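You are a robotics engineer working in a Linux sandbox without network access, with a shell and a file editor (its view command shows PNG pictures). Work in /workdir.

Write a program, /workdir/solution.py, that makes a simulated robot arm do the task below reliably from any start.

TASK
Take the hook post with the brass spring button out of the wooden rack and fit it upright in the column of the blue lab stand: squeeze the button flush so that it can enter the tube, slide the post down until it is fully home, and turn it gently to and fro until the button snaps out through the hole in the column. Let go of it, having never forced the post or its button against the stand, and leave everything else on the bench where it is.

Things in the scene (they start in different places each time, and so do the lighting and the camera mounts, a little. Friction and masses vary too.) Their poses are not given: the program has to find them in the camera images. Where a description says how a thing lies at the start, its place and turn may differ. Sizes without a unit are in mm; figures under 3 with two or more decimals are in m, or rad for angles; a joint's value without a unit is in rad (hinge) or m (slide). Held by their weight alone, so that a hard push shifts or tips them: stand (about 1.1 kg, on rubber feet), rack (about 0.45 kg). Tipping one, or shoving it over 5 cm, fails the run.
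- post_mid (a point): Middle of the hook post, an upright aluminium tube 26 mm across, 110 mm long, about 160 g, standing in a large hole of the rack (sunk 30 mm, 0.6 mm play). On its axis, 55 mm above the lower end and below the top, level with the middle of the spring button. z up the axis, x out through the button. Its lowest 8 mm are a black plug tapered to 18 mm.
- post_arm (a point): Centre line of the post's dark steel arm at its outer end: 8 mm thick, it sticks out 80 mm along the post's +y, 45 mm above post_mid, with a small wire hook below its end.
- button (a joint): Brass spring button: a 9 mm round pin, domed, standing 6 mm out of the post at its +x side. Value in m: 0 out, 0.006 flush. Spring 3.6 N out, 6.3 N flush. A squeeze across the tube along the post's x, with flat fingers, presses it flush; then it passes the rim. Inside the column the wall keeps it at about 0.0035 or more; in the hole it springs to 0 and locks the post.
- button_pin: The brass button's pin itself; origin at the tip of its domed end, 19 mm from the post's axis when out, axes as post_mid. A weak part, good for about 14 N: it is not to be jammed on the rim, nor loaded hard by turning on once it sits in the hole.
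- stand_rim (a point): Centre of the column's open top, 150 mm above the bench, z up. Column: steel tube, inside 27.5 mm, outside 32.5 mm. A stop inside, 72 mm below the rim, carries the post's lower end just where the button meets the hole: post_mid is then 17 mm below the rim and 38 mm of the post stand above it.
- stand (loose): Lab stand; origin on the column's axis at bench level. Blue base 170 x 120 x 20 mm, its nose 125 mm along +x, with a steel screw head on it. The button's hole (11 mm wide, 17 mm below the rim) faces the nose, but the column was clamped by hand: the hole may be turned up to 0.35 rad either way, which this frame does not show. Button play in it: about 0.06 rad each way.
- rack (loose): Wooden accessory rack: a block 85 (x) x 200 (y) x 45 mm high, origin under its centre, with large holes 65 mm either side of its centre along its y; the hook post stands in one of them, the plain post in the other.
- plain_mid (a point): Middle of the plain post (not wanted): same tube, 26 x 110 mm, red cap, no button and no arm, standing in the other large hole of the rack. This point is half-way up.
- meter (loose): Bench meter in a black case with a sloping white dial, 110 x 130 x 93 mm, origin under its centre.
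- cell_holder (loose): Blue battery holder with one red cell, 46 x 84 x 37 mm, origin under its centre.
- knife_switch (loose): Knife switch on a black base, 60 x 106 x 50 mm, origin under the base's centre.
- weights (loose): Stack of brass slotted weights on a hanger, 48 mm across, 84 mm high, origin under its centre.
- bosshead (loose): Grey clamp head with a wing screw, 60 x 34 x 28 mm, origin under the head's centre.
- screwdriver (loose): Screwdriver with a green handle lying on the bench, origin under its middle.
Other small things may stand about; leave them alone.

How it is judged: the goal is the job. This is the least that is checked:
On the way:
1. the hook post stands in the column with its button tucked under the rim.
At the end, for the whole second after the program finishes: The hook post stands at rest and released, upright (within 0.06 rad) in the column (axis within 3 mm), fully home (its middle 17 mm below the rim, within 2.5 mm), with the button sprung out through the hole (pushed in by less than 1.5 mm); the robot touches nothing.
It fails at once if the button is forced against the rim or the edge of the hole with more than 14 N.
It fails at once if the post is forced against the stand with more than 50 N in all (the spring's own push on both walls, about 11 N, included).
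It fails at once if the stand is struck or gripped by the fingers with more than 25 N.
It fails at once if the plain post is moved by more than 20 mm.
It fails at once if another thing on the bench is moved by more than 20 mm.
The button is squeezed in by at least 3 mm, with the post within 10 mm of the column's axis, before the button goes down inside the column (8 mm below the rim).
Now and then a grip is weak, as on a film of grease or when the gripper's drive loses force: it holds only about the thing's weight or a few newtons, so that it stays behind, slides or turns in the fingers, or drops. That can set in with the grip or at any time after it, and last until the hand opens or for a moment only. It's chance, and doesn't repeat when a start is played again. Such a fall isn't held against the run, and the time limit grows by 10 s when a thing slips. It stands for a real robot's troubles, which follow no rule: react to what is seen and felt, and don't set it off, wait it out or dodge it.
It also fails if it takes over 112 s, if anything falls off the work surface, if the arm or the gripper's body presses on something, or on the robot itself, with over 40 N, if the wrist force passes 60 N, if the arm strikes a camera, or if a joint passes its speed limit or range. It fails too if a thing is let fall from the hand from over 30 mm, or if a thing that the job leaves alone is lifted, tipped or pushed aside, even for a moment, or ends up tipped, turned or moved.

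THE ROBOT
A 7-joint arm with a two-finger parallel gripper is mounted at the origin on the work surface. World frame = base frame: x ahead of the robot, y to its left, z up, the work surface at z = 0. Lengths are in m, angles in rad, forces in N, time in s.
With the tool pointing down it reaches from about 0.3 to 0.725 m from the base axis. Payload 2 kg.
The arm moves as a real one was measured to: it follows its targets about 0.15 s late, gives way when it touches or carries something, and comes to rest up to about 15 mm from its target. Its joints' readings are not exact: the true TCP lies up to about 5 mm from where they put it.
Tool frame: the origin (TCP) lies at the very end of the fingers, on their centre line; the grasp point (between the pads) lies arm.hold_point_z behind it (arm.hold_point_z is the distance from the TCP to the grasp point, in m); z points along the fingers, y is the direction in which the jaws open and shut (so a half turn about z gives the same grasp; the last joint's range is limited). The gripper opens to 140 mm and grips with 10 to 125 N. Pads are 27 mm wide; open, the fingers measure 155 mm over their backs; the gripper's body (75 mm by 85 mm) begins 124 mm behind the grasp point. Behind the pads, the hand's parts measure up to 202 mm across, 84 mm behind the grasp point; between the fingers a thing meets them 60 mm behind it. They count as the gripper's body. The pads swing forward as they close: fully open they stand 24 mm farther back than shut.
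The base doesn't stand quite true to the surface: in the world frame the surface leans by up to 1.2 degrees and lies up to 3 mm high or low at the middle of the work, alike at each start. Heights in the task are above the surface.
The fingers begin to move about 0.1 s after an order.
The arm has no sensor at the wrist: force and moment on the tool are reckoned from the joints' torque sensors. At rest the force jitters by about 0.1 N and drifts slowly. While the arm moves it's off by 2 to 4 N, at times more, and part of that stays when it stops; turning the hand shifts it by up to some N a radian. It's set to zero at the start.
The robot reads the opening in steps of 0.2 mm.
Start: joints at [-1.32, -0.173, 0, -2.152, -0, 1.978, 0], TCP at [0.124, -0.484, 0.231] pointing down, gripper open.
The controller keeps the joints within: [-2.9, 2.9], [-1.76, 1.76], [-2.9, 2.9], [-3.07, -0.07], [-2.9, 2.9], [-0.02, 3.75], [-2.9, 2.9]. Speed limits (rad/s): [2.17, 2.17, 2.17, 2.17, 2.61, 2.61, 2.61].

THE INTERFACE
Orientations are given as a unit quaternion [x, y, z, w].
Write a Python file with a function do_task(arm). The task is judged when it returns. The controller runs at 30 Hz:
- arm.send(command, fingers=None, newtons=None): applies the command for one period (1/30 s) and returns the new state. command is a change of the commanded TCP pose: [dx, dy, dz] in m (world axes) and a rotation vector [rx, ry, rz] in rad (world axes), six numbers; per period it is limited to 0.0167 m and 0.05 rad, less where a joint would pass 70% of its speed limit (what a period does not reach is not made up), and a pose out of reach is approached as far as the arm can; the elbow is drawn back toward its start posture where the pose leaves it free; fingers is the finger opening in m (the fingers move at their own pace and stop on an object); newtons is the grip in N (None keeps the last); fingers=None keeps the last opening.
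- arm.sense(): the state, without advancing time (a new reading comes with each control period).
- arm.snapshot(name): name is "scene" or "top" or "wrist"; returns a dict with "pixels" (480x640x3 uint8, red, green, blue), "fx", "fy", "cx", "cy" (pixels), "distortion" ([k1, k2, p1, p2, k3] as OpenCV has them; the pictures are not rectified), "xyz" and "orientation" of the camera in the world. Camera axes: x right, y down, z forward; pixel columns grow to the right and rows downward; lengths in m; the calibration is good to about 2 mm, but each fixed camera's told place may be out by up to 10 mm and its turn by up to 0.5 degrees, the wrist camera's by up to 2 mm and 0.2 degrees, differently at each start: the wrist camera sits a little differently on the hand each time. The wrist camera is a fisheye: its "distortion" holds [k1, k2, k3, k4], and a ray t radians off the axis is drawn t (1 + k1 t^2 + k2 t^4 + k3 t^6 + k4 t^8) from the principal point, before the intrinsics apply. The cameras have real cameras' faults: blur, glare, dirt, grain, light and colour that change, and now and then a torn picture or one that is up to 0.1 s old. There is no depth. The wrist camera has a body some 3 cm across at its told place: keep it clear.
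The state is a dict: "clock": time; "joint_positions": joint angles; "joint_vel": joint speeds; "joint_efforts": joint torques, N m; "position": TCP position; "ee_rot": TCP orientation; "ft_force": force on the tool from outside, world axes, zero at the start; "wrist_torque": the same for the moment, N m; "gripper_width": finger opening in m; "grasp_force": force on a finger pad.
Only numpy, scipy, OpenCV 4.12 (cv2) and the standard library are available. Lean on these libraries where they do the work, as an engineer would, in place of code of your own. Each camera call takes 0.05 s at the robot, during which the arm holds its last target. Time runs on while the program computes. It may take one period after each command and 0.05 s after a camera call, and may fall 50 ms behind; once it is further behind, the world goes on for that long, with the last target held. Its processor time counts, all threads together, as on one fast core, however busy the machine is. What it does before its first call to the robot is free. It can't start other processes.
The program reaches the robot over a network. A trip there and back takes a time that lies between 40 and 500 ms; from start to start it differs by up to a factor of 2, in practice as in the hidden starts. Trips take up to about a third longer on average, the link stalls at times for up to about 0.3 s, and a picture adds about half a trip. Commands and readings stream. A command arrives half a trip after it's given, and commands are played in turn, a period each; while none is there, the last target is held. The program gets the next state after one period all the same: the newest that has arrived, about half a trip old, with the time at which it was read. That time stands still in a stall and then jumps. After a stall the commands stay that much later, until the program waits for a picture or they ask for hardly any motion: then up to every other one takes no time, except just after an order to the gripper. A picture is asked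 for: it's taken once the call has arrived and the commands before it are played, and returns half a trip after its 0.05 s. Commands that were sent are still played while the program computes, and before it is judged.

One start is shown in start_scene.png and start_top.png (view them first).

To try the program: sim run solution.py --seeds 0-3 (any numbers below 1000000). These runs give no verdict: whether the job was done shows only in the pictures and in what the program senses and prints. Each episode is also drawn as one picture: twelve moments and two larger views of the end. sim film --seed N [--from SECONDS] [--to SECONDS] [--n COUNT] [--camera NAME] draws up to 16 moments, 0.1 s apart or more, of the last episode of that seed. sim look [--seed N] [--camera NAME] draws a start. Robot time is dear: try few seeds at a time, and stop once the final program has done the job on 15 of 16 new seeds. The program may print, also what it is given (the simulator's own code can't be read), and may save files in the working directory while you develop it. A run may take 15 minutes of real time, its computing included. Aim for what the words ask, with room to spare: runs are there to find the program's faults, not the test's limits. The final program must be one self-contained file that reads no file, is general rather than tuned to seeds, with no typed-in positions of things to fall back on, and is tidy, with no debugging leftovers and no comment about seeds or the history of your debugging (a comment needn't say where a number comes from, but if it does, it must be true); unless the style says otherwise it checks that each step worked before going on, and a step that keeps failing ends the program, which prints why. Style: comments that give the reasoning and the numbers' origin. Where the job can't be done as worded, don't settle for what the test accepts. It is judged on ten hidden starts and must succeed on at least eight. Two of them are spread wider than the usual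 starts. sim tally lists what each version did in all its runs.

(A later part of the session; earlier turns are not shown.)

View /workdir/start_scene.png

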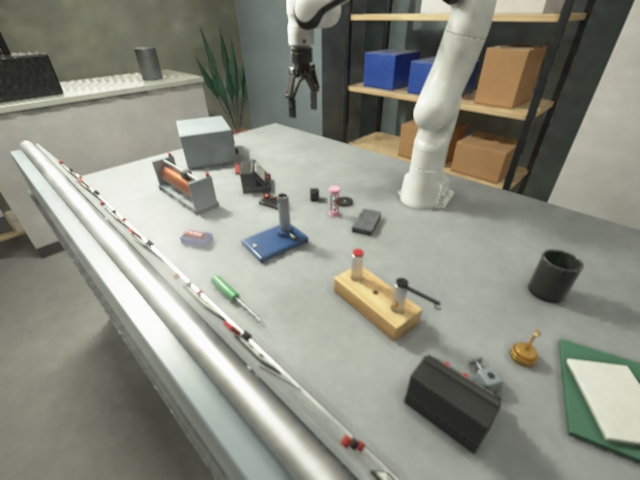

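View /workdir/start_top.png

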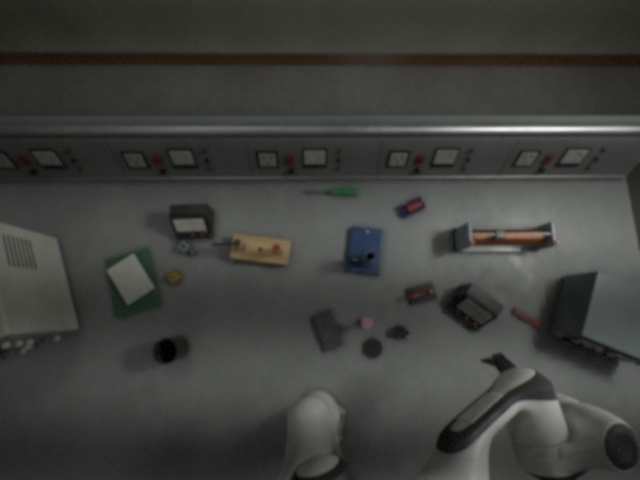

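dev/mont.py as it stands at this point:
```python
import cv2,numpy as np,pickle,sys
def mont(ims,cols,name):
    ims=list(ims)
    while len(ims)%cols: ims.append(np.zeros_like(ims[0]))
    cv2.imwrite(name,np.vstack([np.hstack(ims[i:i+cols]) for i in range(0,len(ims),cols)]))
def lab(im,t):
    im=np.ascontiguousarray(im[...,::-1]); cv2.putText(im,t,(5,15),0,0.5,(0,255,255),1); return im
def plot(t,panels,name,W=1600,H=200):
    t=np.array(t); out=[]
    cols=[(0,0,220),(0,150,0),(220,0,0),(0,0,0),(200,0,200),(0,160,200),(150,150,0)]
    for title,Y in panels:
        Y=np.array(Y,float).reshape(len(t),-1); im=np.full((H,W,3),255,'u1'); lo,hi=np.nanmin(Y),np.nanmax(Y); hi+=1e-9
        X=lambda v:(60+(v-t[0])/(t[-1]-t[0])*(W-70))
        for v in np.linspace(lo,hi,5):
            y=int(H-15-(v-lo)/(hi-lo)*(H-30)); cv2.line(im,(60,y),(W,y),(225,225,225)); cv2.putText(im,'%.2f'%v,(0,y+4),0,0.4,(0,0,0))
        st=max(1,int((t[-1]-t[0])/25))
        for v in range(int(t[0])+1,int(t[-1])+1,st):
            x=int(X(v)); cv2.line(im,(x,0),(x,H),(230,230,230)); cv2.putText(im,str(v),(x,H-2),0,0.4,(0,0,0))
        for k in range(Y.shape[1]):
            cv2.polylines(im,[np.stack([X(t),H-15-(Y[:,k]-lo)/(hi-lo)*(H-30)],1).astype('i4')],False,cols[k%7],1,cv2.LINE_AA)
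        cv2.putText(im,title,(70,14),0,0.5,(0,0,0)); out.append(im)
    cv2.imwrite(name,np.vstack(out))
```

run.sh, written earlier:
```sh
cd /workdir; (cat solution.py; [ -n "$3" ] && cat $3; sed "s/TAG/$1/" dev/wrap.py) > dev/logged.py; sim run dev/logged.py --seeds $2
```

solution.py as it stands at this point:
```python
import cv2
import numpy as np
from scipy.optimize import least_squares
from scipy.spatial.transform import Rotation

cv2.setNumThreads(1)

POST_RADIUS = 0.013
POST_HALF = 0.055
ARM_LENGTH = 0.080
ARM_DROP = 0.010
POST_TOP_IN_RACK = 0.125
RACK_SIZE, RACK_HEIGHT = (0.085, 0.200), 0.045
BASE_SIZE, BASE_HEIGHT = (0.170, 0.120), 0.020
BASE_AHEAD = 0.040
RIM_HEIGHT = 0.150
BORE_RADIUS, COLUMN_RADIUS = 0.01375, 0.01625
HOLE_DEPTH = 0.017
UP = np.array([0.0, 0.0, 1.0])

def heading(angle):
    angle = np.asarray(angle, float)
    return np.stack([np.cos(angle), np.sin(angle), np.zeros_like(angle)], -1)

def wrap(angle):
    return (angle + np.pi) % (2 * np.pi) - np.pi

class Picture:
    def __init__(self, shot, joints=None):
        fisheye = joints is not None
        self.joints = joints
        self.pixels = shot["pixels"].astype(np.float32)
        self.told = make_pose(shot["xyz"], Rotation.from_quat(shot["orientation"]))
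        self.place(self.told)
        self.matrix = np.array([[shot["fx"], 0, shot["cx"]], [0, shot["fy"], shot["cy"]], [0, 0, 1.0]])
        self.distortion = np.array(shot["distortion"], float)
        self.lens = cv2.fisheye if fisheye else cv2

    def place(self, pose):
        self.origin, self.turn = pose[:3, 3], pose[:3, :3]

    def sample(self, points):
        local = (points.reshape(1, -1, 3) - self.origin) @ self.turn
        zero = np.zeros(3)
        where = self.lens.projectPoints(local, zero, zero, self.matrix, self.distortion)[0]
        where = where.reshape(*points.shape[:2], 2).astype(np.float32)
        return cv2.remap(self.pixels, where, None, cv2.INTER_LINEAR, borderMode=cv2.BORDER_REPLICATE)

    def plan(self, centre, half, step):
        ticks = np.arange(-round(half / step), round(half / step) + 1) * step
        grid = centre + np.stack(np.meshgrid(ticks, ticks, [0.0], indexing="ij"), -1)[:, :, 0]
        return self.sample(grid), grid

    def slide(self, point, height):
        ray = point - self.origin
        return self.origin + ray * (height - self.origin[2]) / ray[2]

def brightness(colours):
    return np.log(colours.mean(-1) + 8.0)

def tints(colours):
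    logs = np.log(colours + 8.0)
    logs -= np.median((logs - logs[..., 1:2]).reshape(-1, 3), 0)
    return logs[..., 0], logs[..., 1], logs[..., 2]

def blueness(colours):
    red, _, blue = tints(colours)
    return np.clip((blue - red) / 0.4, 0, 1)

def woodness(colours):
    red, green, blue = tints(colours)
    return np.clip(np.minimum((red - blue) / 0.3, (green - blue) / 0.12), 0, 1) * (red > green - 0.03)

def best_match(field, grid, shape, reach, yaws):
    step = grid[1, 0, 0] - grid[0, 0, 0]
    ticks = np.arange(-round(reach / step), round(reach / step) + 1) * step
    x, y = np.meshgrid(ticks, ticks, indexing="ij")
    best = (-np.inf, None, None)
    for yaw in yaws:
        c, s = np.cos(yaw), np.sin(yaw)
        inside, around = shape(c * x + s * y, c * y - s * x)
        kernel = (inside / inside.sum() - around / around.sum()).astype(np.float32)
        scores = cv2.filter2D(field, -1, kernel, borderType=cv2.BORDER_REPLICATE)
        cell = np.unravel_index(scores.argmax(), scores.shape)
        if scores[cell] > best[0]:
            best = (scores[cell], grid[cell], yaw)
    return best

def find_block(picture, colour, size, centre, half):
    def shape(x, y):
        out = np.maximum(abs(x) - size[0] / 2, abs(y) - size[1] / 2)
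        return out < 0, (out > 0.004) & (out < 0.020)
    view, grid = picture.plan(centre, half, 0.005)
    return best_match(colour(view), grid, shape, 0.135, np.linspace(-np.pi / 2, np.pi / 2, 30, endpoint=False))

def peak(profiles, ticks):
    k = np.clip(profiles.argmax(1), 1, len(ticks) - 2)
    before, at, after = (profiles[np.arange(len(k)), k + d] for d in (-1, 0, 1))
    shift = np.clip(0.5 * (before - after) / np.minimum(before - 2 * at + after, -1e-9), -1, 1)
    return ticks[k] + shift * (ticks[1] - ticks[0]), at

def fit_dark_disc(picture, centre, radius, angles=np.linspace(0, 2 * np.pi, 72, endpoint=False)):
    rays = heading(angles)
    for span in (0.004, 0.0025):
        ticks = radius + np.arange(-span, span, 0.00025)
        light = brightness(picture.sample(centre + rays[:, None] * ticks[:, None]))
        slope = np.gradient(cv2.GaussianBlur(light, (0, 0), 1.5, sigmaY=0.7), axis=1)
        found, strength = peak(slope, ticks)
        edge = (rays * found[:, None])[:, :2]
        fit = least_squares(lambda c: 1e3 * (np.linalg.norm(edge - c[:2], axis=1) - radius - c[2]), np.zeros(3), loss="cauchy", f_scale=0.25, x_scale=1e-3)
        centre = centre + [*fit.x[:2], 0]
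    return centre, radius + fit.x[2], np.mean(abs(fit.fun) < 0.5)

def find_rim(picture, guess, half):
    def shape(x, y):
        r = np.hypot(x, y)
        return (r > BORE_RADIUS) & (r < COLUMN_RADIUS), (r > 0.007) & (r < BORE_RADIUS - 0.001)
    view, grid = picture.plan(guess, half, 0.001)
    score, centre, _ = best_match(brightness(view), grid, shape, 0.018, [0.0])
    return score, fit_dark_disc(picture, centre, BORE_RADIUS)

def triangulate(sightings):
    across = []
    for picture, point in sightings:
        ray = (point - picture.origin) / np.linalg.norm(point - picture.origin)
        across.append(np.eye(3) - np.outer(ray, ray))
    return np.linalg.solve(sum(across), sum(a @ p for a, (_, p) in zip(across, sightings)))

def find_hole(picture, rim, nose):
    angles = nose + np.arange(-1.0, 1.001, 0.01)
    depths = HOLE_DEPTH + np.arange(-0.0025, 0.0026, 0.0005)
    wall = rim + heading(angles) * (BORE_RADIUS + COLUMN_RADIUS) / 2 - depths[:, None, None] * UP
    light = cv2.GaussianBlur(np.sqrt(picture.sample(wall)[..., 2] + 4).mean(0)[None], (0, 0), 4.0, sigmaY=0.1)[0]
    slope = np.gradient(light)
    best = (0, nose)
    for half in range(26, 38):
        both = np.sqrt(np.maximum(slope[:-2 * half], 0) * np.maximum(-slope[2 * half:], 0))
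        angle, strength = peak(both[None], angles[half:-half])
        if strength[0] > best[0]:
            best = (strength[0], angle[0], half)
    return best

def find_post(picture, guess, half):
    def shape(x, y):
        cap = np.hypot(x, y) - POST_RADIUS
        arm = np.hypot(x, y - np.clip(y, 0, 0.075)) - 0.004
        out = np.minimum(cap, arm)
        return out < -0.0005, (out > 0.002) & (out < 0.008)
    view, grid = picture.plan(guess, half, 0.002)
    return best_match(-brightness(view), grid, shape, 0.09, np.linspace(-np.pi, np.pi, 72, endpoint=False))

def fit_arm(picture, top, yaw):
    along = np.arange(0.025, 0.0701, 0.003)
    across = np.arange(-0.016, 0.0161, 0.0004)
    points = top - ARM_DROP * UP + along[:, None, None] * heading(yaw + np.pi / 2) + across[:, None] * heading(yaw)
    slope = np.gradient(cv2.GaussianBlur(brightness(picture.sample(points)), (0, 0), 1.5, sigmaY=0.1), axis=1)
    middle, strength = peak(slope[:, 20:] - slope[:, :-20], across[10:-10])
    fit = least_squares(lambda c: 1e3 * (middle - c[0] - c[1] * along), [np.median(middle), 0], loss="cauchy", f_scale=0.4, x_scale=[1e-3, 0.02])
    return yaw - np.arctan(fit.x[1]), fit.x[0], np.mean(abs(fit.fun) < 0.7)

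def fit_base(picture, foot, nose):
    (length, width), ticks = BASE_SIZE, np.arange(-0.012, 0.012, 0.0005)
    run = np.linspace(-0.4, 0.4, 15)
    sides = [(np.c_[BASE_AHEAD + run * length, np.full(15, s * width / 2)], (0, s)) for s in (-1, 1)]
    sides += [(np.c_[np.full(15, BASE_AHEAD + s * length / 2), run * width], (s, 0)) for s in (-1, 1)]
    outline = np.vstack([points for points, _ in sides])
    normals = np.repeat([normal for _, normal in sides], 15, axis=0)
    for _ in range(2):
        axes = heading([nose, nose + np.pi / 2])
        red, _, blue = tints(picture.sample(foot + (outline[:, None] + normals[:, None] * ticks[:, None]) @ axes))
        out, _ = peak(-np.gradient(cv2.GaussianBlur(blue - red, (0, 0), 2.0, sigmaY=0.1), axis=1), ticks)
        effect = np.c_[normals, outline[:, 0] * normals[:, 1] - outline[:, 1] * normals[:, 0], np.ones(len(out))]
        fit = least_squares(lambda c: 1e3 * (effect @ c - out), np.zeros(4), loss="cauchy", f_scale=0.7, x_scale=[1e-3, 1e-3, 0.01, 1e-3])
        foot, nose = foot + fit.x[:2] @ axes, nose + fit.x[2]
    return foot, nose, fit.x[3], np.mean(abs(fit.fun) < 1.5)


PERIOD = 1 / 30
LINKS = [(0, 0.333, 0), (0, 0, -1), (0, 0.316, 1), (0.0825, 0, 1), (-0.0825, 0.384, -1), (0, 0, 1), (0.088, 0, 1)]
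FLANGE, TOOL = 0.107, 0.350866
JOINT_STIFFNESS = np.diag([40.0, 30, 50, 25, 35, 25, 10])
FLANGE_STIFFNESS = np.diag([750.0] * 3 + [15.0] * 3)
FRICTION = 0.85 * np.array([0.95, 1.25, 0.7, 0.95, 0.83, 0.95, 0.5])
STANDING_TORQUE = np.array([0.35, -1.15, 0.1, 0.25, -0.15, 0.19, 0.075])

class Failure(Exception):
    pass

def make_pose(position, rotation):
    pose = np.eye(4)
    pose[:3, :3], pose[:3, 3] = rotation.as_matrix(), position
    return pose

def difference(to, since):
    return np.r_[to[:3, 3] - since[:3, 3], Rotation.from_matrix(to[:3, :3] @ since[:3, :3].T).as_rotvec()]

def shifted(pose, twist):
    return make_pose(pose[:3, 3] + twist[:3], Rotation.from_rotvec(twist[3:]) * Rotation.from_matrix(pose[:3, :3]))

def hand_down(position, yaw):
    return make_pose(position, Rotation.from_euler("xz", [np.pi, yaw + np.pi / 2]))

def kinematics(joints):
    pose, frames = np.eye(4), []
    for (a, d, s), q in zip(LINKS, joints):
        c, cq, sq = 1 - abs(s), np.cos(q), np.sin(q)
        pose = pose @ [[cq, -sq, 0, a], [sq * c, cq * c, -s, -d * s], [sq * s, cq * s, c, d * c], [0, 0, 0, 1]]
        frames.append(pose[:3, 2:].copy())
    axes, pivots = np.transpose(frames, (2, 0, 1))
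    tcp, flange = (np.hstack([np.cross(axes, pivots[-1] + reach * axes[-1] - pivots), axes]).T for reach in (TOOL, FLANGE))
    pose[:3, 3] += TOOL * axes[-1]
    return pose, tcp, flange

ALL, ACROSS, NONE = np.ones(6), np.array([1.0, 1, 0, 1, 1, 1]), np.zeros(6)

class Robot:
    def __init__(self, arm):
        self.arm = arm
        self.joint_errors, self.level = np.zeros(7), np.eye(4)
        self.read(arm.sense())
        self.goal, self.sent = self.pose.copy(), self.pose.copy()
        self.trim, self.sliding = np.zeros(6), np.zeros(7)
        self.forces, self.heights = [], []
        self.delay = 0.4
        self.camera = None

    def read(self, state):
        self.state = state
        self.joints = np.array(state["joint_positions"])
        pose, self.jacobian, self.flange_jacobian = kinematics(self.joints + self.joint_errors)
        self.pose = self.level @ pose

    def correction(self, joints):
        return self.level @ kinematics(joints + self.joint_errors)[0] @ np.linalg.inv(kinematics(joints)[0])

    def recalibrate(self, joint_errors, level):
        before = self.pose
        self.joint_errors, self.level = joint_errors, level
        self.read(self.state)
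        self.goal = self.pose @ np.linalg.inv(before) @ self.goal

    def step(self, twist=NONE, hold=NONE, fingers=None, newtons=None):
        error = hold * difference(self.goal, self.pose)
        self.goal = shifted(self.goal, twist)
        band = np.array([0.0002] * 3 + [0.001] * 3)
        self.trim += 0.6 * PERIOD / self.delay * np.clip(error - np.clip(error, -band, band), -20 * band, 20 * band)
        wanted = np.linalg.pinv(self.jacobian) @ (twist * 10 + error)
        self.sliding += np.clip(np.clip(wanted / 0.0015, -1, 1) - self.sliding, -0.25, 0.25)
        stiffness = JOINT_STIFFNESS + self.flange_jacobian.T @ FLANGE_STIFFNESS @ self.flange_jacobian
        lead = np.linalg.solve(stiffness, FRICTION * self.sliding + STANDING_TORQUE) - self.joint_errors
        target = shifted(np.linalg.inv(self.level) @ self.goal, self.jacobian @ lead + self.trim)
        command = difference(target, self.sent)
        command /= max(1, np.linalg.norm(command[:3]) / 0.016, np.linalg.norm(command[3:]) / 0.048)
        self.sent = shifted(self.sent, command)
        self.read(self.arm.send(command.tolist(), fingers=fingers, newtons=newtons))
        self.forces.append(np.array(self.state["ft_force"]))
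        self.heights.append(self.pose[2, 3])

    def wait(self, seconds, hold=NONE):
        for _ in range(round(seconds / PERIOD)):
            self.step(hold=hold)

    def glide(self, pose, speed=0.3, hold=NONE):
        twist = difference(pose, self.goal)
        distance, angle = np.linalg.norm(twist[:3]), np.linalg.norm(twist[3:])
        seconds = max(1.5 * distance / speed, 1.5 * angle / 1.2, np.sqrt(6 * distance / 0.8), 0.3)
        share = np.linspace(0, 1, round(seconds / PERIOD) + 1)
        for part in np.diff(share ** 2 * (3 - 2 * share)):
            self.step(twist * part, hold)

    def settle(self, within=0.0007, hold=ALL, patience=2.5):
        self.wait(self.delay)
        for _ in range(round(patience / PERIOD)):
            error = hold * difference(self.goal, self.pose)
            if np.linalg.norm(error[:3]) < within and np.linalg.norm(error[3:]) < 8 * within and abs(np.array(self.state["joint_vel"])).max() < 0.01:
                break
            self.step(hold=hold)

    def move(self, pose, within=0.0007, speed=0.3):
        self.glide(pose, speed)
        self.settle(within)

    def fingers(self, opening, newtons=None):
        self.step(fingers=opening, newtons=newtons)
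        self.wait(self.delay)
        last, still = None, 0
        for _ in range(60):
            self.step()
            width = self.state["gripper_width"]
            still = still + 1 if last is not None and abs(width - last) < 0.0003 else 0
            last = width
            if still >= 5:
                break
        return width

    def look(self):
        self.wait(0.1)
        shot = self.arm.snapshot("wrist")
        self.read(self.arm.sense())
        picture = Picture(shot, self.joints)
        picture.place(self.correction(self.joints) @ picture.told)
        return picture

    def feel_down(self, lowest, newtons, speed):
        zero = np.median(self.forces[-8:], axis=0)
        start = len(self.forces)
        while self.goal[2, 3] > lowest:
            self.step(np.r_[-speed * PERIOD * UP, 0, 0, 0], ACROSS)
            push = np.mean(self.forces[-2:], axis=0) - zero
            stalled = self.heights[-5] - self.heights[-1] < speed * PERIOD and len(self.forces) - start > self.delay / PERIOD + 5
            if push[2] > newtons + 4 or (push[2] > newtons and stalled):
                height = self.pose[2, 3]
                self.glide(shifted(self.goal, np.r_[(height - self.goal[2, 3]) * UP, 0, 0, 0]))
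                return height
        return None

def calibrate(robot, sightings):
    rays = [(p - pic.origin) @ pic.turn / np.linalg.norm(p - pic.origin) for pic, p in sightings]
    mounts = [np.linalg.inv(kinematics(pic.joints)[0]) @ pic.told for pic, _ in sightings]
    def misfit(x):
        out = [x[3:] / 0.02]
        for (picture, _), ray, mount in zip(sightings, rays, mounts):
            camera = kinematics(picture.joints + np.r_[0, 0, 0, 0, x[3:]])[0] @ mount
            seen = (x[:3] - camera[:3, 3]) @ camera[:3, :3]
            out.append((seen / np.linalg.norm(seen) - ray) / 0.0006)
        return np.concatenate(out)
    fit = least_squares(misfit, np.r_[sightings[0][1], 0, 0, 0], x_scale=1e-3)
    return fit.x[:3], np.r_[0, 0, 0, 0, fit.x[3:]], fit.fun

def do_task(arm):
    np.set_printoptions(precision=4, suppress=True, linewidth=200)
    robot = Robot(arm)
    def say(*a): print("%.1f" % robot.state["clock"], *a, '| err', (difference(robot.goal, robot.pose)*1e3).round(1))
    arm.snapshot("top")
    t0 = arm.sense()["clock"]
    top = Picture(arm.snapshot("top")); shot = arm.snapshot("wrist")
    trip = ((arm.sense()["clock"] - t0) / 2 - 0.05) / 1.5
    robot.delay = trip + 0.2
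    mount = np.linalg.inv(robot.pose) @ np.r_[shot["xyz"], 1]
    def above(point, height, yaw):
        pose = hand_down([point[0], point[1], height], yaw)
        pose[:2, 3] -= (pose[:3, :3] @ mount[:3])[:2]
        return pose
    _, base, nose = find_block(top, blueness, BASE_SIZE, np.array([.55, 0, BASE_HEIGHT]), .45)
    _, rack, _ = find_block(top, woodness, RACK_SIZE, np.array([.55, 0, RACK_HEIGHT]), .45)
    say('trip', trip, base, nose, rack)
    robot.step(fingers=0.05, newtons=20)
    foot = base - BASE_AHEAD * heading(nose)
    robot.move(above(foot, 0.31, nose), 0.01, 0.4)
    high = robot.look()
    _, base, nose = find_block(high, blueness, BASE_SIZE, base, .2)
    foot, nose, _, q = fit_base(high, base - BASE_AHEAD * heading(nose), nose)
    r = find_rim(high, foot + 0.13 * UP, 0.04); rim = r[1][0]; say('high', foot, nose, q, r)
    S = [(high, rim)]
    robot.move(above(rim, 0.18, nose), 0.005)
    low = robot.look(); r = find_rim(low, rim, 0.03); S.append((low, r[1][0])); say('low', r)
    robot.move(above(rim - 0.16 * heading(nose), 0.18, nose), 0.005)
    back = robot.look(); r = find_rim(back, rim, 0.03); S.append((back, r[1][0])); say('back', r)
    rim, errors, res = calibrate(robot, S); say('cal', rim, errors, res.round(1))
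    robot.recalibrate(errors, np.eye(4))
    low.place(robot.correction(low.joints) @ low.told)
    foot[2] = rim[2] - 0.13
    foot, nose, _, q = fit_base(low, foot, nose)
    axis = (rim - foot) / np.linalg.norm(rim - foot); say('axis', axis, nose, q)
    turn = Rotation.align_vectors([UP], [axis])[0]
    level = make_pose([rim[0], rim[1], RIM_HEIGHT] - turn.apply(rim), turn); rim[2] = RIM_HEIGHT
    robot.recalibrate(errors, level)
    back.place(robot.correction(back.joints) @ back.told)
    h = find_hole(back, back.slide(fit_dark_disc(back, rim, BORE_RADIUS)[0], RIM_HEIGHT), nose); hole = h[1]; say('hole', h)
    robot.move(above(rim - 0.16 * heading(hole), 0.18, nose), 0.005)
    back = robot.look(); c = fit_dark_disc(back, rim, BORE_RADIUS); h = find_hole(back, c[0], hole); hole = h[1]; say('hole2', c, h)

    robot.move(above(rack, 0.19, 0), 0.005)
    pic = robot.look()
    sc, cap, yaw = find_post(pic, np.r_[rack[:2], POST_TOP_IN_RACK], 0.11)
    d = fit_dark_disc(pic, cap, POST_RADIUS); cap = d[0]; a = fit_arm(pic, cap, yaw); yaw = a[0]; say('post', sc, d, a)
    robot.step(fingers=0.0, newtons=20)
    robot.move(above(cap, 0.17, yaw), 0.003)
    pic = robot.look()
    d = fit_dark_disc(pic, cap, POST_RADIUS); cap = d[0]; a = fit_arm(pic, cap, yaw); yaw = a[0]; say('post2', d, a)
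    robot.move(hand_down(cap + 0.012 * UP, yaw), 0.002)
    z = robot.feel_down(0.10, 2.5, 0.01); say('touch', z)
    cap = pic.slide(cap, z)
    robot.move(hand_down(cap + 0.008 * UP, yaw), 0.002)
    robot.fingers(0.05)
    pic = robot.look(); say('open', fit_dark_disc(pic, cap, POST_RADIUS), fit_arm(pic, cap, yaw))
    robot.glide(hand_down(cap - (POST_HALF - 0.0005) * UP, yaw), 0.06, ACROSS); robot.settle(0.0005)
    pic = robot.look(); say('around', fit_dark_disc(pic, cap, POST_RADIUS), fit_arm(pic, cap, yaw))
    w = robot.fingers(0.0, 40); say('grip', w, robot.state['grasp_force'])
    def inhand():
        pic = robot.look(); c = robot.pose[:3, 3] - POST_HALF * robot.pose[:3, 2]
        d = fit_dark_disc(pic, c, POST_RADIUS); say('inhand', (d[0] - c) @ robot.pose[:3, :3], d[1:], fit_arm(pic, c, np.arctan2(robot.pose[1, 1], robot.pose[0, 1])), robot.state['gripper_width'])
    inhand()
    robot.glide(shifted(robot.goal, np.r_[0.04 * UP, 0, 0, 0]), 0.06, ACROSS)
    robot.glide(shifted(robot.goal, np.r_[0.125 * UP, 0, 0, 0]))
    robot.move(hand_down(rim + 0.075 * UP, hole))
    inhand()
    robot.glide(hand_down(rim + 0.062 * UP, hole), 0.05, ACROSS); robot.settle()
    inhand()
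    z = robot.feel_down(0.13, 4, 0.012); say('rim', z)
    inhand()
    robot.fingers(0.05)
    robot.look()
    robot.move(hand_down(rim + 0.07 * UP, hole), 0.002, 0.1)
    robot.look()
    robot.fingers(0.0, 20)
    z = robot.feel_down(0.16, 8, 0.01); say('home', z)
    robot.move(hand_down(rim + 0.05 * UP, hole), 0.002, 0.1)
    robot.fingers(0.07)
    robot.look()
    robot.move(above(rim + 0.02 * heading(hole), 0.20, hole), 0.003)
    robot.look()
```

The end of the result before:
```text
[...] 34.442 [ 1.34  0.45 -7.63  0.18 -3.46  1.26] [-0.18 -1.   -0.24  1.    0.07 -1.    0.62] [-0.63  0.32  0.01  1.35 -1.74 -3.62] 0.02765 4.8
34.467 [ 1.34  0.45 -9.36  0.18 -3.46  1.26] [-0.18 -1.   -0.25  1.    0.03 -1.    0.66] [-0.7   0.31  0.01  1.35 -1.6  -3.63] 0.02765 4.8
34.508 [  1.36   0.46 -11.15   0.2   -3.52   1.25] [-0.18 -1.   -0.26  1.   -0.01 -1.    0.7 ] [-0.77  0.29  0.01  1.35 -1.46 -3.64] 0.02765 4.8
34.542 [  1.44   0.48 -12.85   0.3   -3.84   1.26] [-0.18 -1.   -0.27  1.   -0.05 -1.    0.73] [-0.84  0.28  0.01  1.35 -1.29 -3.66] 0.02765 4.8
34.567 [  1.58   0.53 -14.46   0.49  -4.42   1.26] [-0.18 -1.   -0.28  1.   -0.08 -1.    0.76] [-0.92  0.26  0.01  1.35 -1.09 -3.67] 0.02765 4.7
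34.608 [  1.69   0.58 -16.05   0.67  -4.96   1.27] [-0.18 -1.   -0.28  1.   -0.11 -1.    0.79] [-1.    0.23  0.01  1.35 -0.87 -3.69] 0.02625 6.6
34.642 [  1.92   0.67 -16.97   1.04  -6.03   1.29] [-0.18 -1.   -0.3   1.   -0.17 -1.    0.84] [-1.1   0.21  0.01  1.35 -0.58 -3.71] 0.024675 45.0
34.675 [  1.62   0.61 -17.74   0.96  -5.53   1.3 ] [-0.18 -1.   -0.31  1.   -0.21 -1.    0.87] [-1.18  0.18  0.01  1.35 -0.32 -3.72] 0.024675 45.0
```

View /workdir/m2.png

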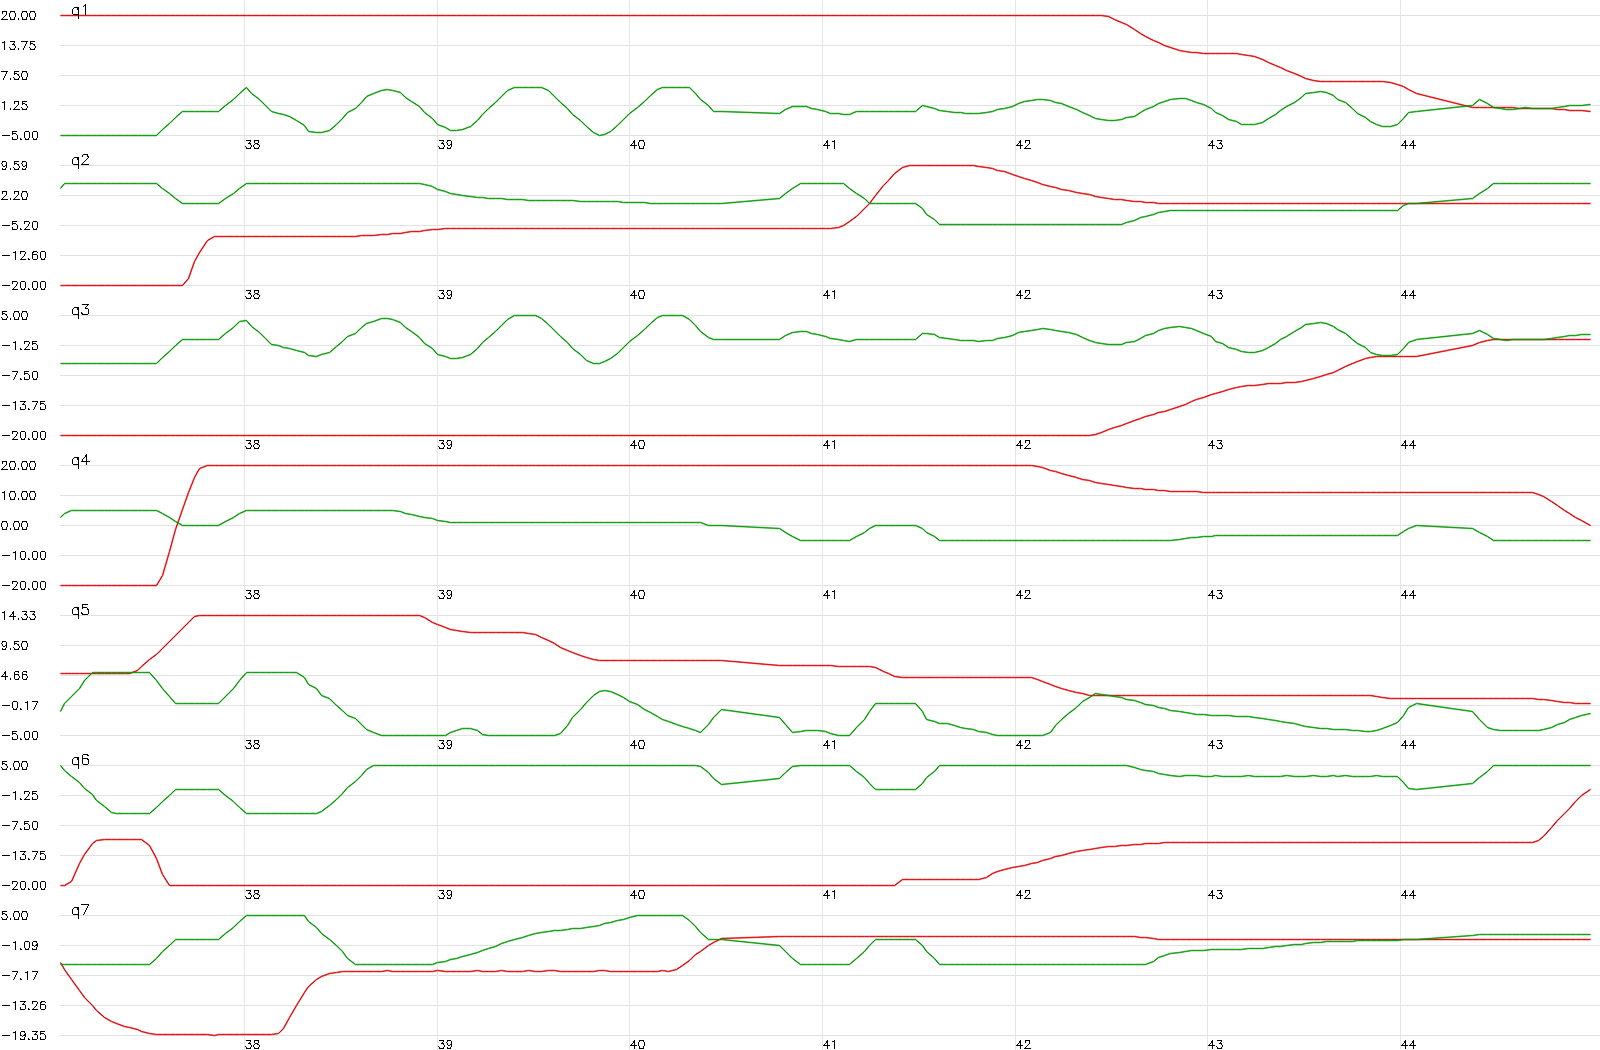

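```bash
cd /workdir; python3 - <<'EOF'
import sys,glob; sys.path.insert(0,'dev'); sys.path.insert(0,'.')
from mont import *
from solution import *
np.set_printoptions(precision=2,suppress=True,linewidth=200)
log,sn=pickle.load(open(glob.glob('data/ra*')[0],'rb'))
for x in log:
    t=x[0]['clock']
    if 34.4<t<35 or 48.8<t<50.6: print('%.3f'%t,x[2][:3,3]*1e3,x[0]['ft_force'],x[0]['wrist_torque'],x[0]['gripper_width'],round(x[0]['grasp_force'],1))
w=[s for s in sn if s[0]=='wrist' and 33<s[2]['clock']<52]
ims=[]
for s in w:
    im=lab(cv2.resize((255*(s[1]['pixels'][275:365,305:395]/255)**.6).astype('u1'),(630,630),interpolation=cv2.INTER_CUBIC),'%.1f'%s[2]['clock'])
    for y in range(0,630,70): cv2.line(im,(0,y),(630,y),(0,0,255))
    ims.append(im)
mont(ims,3,'m1.png')
EOF
```

View /workdir/m1.png

```text
34.442 [519.24 161.58  70.36] [ -2.28 -12.84   0.55] [-2.25  0.1   0.68] 0.02765 4.8
34.467 [519.24 161.59  70.36] [ -2.24 -12.77   0.08] [-2.24  0.09  0.68] 0.02765 4.8
34.508 [519.25 161.59  70.39] [ -2.4  -12.87   0.19] [-2.27  0.15  0.68] 0.02765 4.8
34.542 [519.33 161.62  70.57] [ -2.53 -12.7    0.03] [-2.25  0.17  0.68] 0.02765 4.8
34.567 [519.47 161.67  70.91] [ -2.48 -12.79   0.25] [-2.26  0.17  0.68] 0.02765 4.7
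34.608 [519.59 161.71  71.3 ] [ -2.9  -12.89   3.31] [-2.35  0.43  0.68] 0.02625 6.6
34.642 [519.82 161.8   72.37] [ -2.66 -12.54  -1.12] [-2.24  0.31  0.65] 0.024675 45.0
34.675 [519.52 161.74  73.6 ] [ -2.83 -12.07  -0.93] [-2.16  0.34  0.63] 0.024675 45.0
34.700 [518.94 161.6   74.64] [ -2.67 -12.35  -1.43] [-2.23  0.16  0.64] 0.024675 45.1
34.742 [518.66 161.53  75.43] [ -2.2  -12.3   -1.54] [-2.21  0.08  0.64] 0.024675 45.1
34.767 [518.61 161.52  76.92] [ -2.25 -12.74  -1.99] [-2.29  0.07  0.67] 0.024675 45.1
34.800 [518.6  161.53  77.93] [ -2.23 -12.99  -1.82] [-2.34  0.08  0.67] 0.024675 45.1
34.842 [518.58 161.56  79.43] [ -2.46 -13.1   -1.92] [-2.36  0.13  0.68] 0.024675 45.1
34.875 [518.57 161.6   81.57] [ -2.13 -12.83  -2.31] [-2.32  0.05  0.67] 0.024675 45.1
34.900 [518.56 161.64  83.46] [ -2.29 -13.05  -2.32] [-2.33  0.07  0.68] 0.024675 45.1
34.933 [518.55 161.66  84.98] [ -1.78 -13.17  -2.53] [-2.38 -0.02  0.69] 0.024675 45.1
34.967 [518.54 161.69  87.09] [ -1.56 -12.86  -2.67] [-2.31 -0.07  0.67] 0.024675 45.1
48.817 [ 573.39 -102.27  165.34] [ -1.75 -11.57  -0.78] [-2.03 -0.68  0.68] 0.024675 45.3
48.850 [ 573.39 -102.27  164.96] [ -1.71 -11.54  -0.64] [-2.03 -0.7   0.67] 0.024675 45.3
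48.875 [ 573.39 -102.27  164.58] [ -1.78 -11.38  -0.6 ] [-2.   -0.7   0.67] 0.024675 45.4
48.908 [ 573.39 -102.28  164.3 ] [ -1.66 -11.46  -0.79] [-2.02 -0.72  0.67] 0.024675 45.4
48.950 [ 573.39 -102.27  163.92] [ -1.41 -11.31  -0.92] [-2.   -0.77  0.66] 0.024675 45.4
48.983 [ 573.38 -102.28  163.44] [ -1.59 -11.23  -0.71] [-1.98 -0.74  0.66] 0.024675 45.4
49.017 [ 573.39 -102.28  163.07] [ -1.46 -11.27  -0.55] [-1.99 -0.77  0.66] 0.024675 45.4
49.042 [ 573.39 -102.28  162.69] [ -1.54 -11.1   -0.57] [-1.96 -0.76  0.65] 0.024675 45.4
49.083 [ 573.39 -102.28  162.41] [ -1.64 -11.44  -0.4 ] [-2.01 -0.75  0.67] 0.024675 45.4
49.108 [ 573.39 -102.29  161.93] [ -1.61 -11.6   -0.37] [-2.03 -0.75  0.68] 0.024675 45.4
49.150 [ 573.38 -102.28  161.65] [ -1.9  -11.31  -0.3 ] [-1.98 -0.71  0.67] 0.024675 45.4
49.183 [ 573.38 -102.29  161.18] [ -1.91 -11.35  -0.17] [-2.01 -0.71  0.68] 0.024675 45.4
49.208 [ 573.38 -102.29  160.79] [ -1.83 -11.3   -0.13] [-1.98 -0.72  0.67] 0.024675 45.4
49.242 [ 573.38 -102.3   160.51] [ -1.68 -11.15  -0.2 ] [-1.96 -0.75  0.67] 0.024675 45.4
49.283 [ 573.38 -102.29  160.13] [ -1.77 -11.35   0.31] [-2.   -0.74  0.68] 0.024675 45.6
49.317 [ 573.38 -102.3   159.66] [ -2.18 -11.26   1.97] [-1.98 -0.59  0.67] 0.024675 45.9
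49.350 [ 573.4  -102.3   159.44] [ -2.22 -11.2    1.37] [-1.97 -0.58  0.67] 0.024675 45.8
49.375 [ 573.39 -102.31  159.43] [ -2.03 -11.23   1.81] [-1.97 -0.6   0.67] 0.024675 45.8
49.408 [ 573.38 -102.31  159.43] [ -2.03 -11.26   1.94] [-1.97 -0.63  0.67] 0.024675 45.9
49.442 [ 573.37 -102.3   159.41] [ -2.04 -11.26   2.23] [-1.98 -0.62  0.66] 0.024675 45.9
49.483 [ 573.35 -102.3   159.39] [ -2.05 -11.27   2.65] [-1.99 -0.62  0.67] 0.024675 46.0
49.508 [ 573.35 -102.29  159.36] [ -2.12 -11.28   2.82] [-1.98 -0.59  0.68] 0.024675 46.0
49.550 [ 573.34 -102.29  159.32] [ -2.2  -11.2    3.32] [-1.97 -0.57  0.67] 0.024675 46.1
49.583 [ 573.33 -102.29  159.26] [ -2.26 -11.22   3.71] [-1.97 -0.57  0.67] 0.024675 46.2
49.617 [ 573.33 -102.3   159.21] [ -2.26 -11.25   4.01] [-1.97 -0.55  0.67] 0.024675 46.3
49.650 [ 573.32 -102.3   159.17] [ -2.27 -11.24   4.11] [-1.98 -0.58  0.68] 0.024675 46.4
49.675 [ 573.31 -102.29  159.14] [ -2.18 -11.32   3.96] [-2.01 -0.57  0.67] 0.024675 46.3
49.708 [ 573.31 -102.28  159.14] [ -2.24 -11.45   4.08] [-2.07 -0.55  0.67] 0.024675 46.4
49.750 [ 573.32 -102.25  159.14] [ -2.17 -11.54   3.98] [-2.08 -0.57  0.68] 0.024675 46.3
49.775 [ 573.32 -102.25  159.16] [ -2.02 -11.55   2.66] [-2.09 -0.62  0.68] 0.024675 46.1
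49.808 [ 573.33 -102.26  159.21] [ -2.02 -11.6    1.39] [-2.09 -0.64  0.67] 0.024675 45.9
50.108 [ 573.41 -102.23  159.96] [ -1.58 -12.05  -1.93] [-2.16 -0.76  0.68] 0.024675 45.2
50.142 [ 573.41 -102.23  159.96] [ -1.64 -12.05  -1.93] [-2.18 -0.74  0.68] 0.024675 45.2
50.175 [ 573.41 -102.22  159.96] [ -1.63 -12.04  -1.98] [-2.17 -0.75  0.69] 0.024675 45.2
50.217 [ 573.41 -102.22  159.96] [ -1.68 -11.99  -1.95] [-2.17 -0.74  0.69] 0.024675 45.2
50.250 [ 573.41 -102.22  159.96] [ -1.61 -12.02  -1.91] [-2.17 -0.75  0.68] 0.024675 45.2
50.283 [ 573.41 -102.22  159.96] [ -1.6  -12.02  -1.94] [-2.17 -0.75  0.68] 0.024675 45.2
50.308 [ 573.41 -102.22  159.96] [ -1.65 -12.02  -1.92] [-2.16 -0.74  0.68] 0.024675 45.2
50.342 [ 573.41 -102.22  159.96] [ -3.34 -12.06   1.51] [-2.18  0.43  0.68] 0.026949999999999998 0.1
50.375 [ 573.41 -102.22  159.95] [ -5.24 -11.59   0.45] [-2.1   0.77  0.66] 0.034475 0.0
50.408 [ 572.44 -102.13  159.83] [ -5.6  -11.4   -0.21] [-2.06  0.79  0.67] 0.042874999999999996 0.0
50.442 [ 571.25 -102.08  159.63] [ -5.51 -11.59  -0.21] [-2.09  0.79  0.68] 0.049 0.0
50.475 [ 570.34 -102.11  159.45] [ -5.65 -11.74  -0.2 ] [-2.11  0.8   0.7 ] 0.049875 0.0
50.508 [ 569.76 -102.2   159.34] [ -5.67 -11.6   -0.45] [-2.1   0.77  0.68] 0.05005 0.0
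50.550 [ 569.42 -102.29  159.26] [ -5.62 -11.6   -0.56] [-2.11  0.75  0.69] 0.05005 0.0
50.575 [ 569.21 -102.39  159.21] [ -5.51 -11.59  -0.45] [-2.1   0.75  0.68] 0.05005 0.0
```

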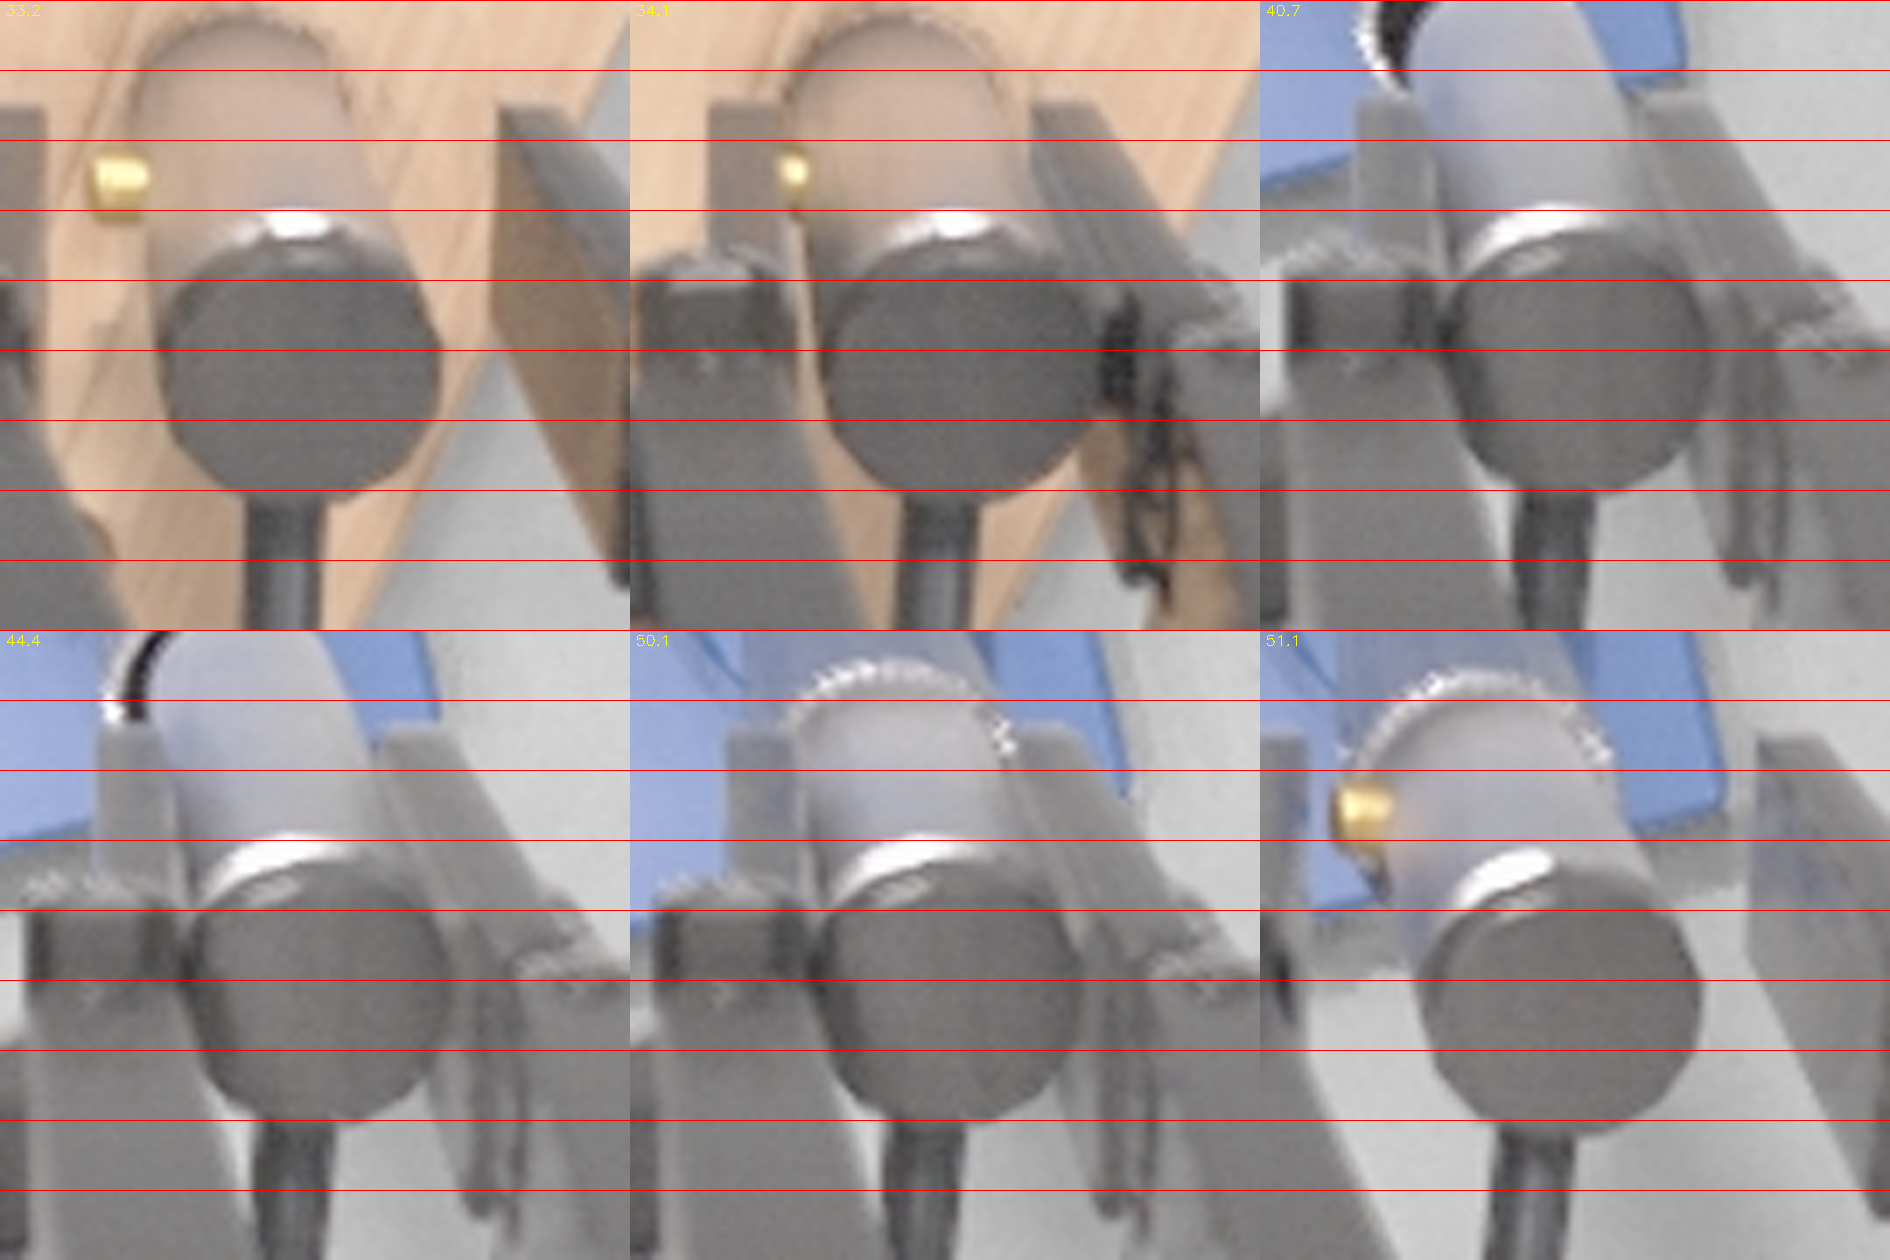

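```bash
cd /workdir; sed -i 's|np.clip(wanted / 0.0015, -1, 1)|np.clip(wanted / SLIDE_SCALE, -1, 1)|; s|^STANDING_TORQUE|SLIDE_SCALE = np.array([0.005, 0.0015, 0.005, 0.0015, 0.002, 0.0015, 0.002])\nSTANDING_TORQUE|' solution.py
cat > dev/cal.py <<'EOF'

def do_task(arm):
    np.set_printoptions(precision=4, suppress=True, linewidth=200)
    robot = Robot(arm); arm.snapshot("top"); robot.delay=0.35
    robot.step(fingers=0.0,newtons=20)
    robot.glide(hand_down([.5,-.15,.26],0),.5)
    def view(target,dist,tilt,yaw):
        r=Rotation.from_rotvec([*tilt,0])*Rotation.from_matrix(hand_down([0,0,0],yaw)[:3,:3])
        p=np.array(target)-r.apply([-0.076,0.0185,-0.222+dist]); robot.glide(make_pose(p,r),.4); robot.wait(.6); robot.look()
    rim=[.573,-.105,.15]; cap=[.52,.16,.125]
    for a in [(rim,.26,(0,0),0),(rim,.40,(0,0),0),(rim,.29,(.35,0),0),(rim,.34,(-.3,0),0),(rim,.3,(0,-.4),0),(rim,.3,(0,.25),0),(rim,.27,(0,0),-1.5),(rim,.27,(0,0),-3),(rim,.4,(0,0),-1.5),
              (cap,.27,(0,0),-1.5),(cap,.27,(0,0),0),(cap,.42,(0,0),0),(cap,.3,(.3,0),0),(cap,.32,(0,-.35),0),([.5,.03,.15],.3,(0,0),0),([.4,.03,.15],.3,(0,0),0),([.65,.03,.15],.3,(0,0),0)]: view(*a)
    for xy in [(.68,.04),(.42,.05),(.65,.24),(.44,-.2),(.61,-.25)]:
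        robot.glide(hand_down([*xy,.18],0),.5); robot.glide(hand_down([*xy,.012],0)); robot.settle(.002)
        robot.feel_down(-.02,2.5,.012); print(xy,robot.joints,robot.pose[:3,3])
        robot.glide(hand_down([*xy,.18],0),.5)
EOF
bash dev/run.sh c 0 dev/cal.py
```

```text
seed 0: ran (77.62 s)
  peaks (forces smoothed over 0.04 s; joint_speed as a share of its limit): {'wrist_N': 8.14, 'joint_speed': 0.71}
  printed:
    (0.68, 0.04) [ 0.0789  0.6226 -0.0235 -1.6698  0.0183  2.2894 -1.5224] [ 0.6799  0.04   -0.0012]
    (0.42, 0.05) [ 0.1071 -0.0162  0.0102 -2.6532  0.0006  2.6376 -1.4525] [0.4206 0.0496 0.0033]
    (0.65, 0.24) [ 0.3316  0.6538  0.026  -1.6175 -0.0241  2.2716 -1.203 ] [ 0.65    0.2392 -0.0015]
    (0.44, -0.2) [-0.3611  0.1242 -0.0647 -2.4569  0.0187  2.581  -2.0118] [ 0.4399 -0.1998  0.0042]
    (0.61, -0.25) [-0.3846  0.5541 -0.0045 -1.7795  0.0015  2.3321 -1.9599] [ 0.6092 -0.2499  0.0016]
    saved rc_0450
seed 0 drawn, picture: /workdir/pics/film_5_0.png
1 run
```

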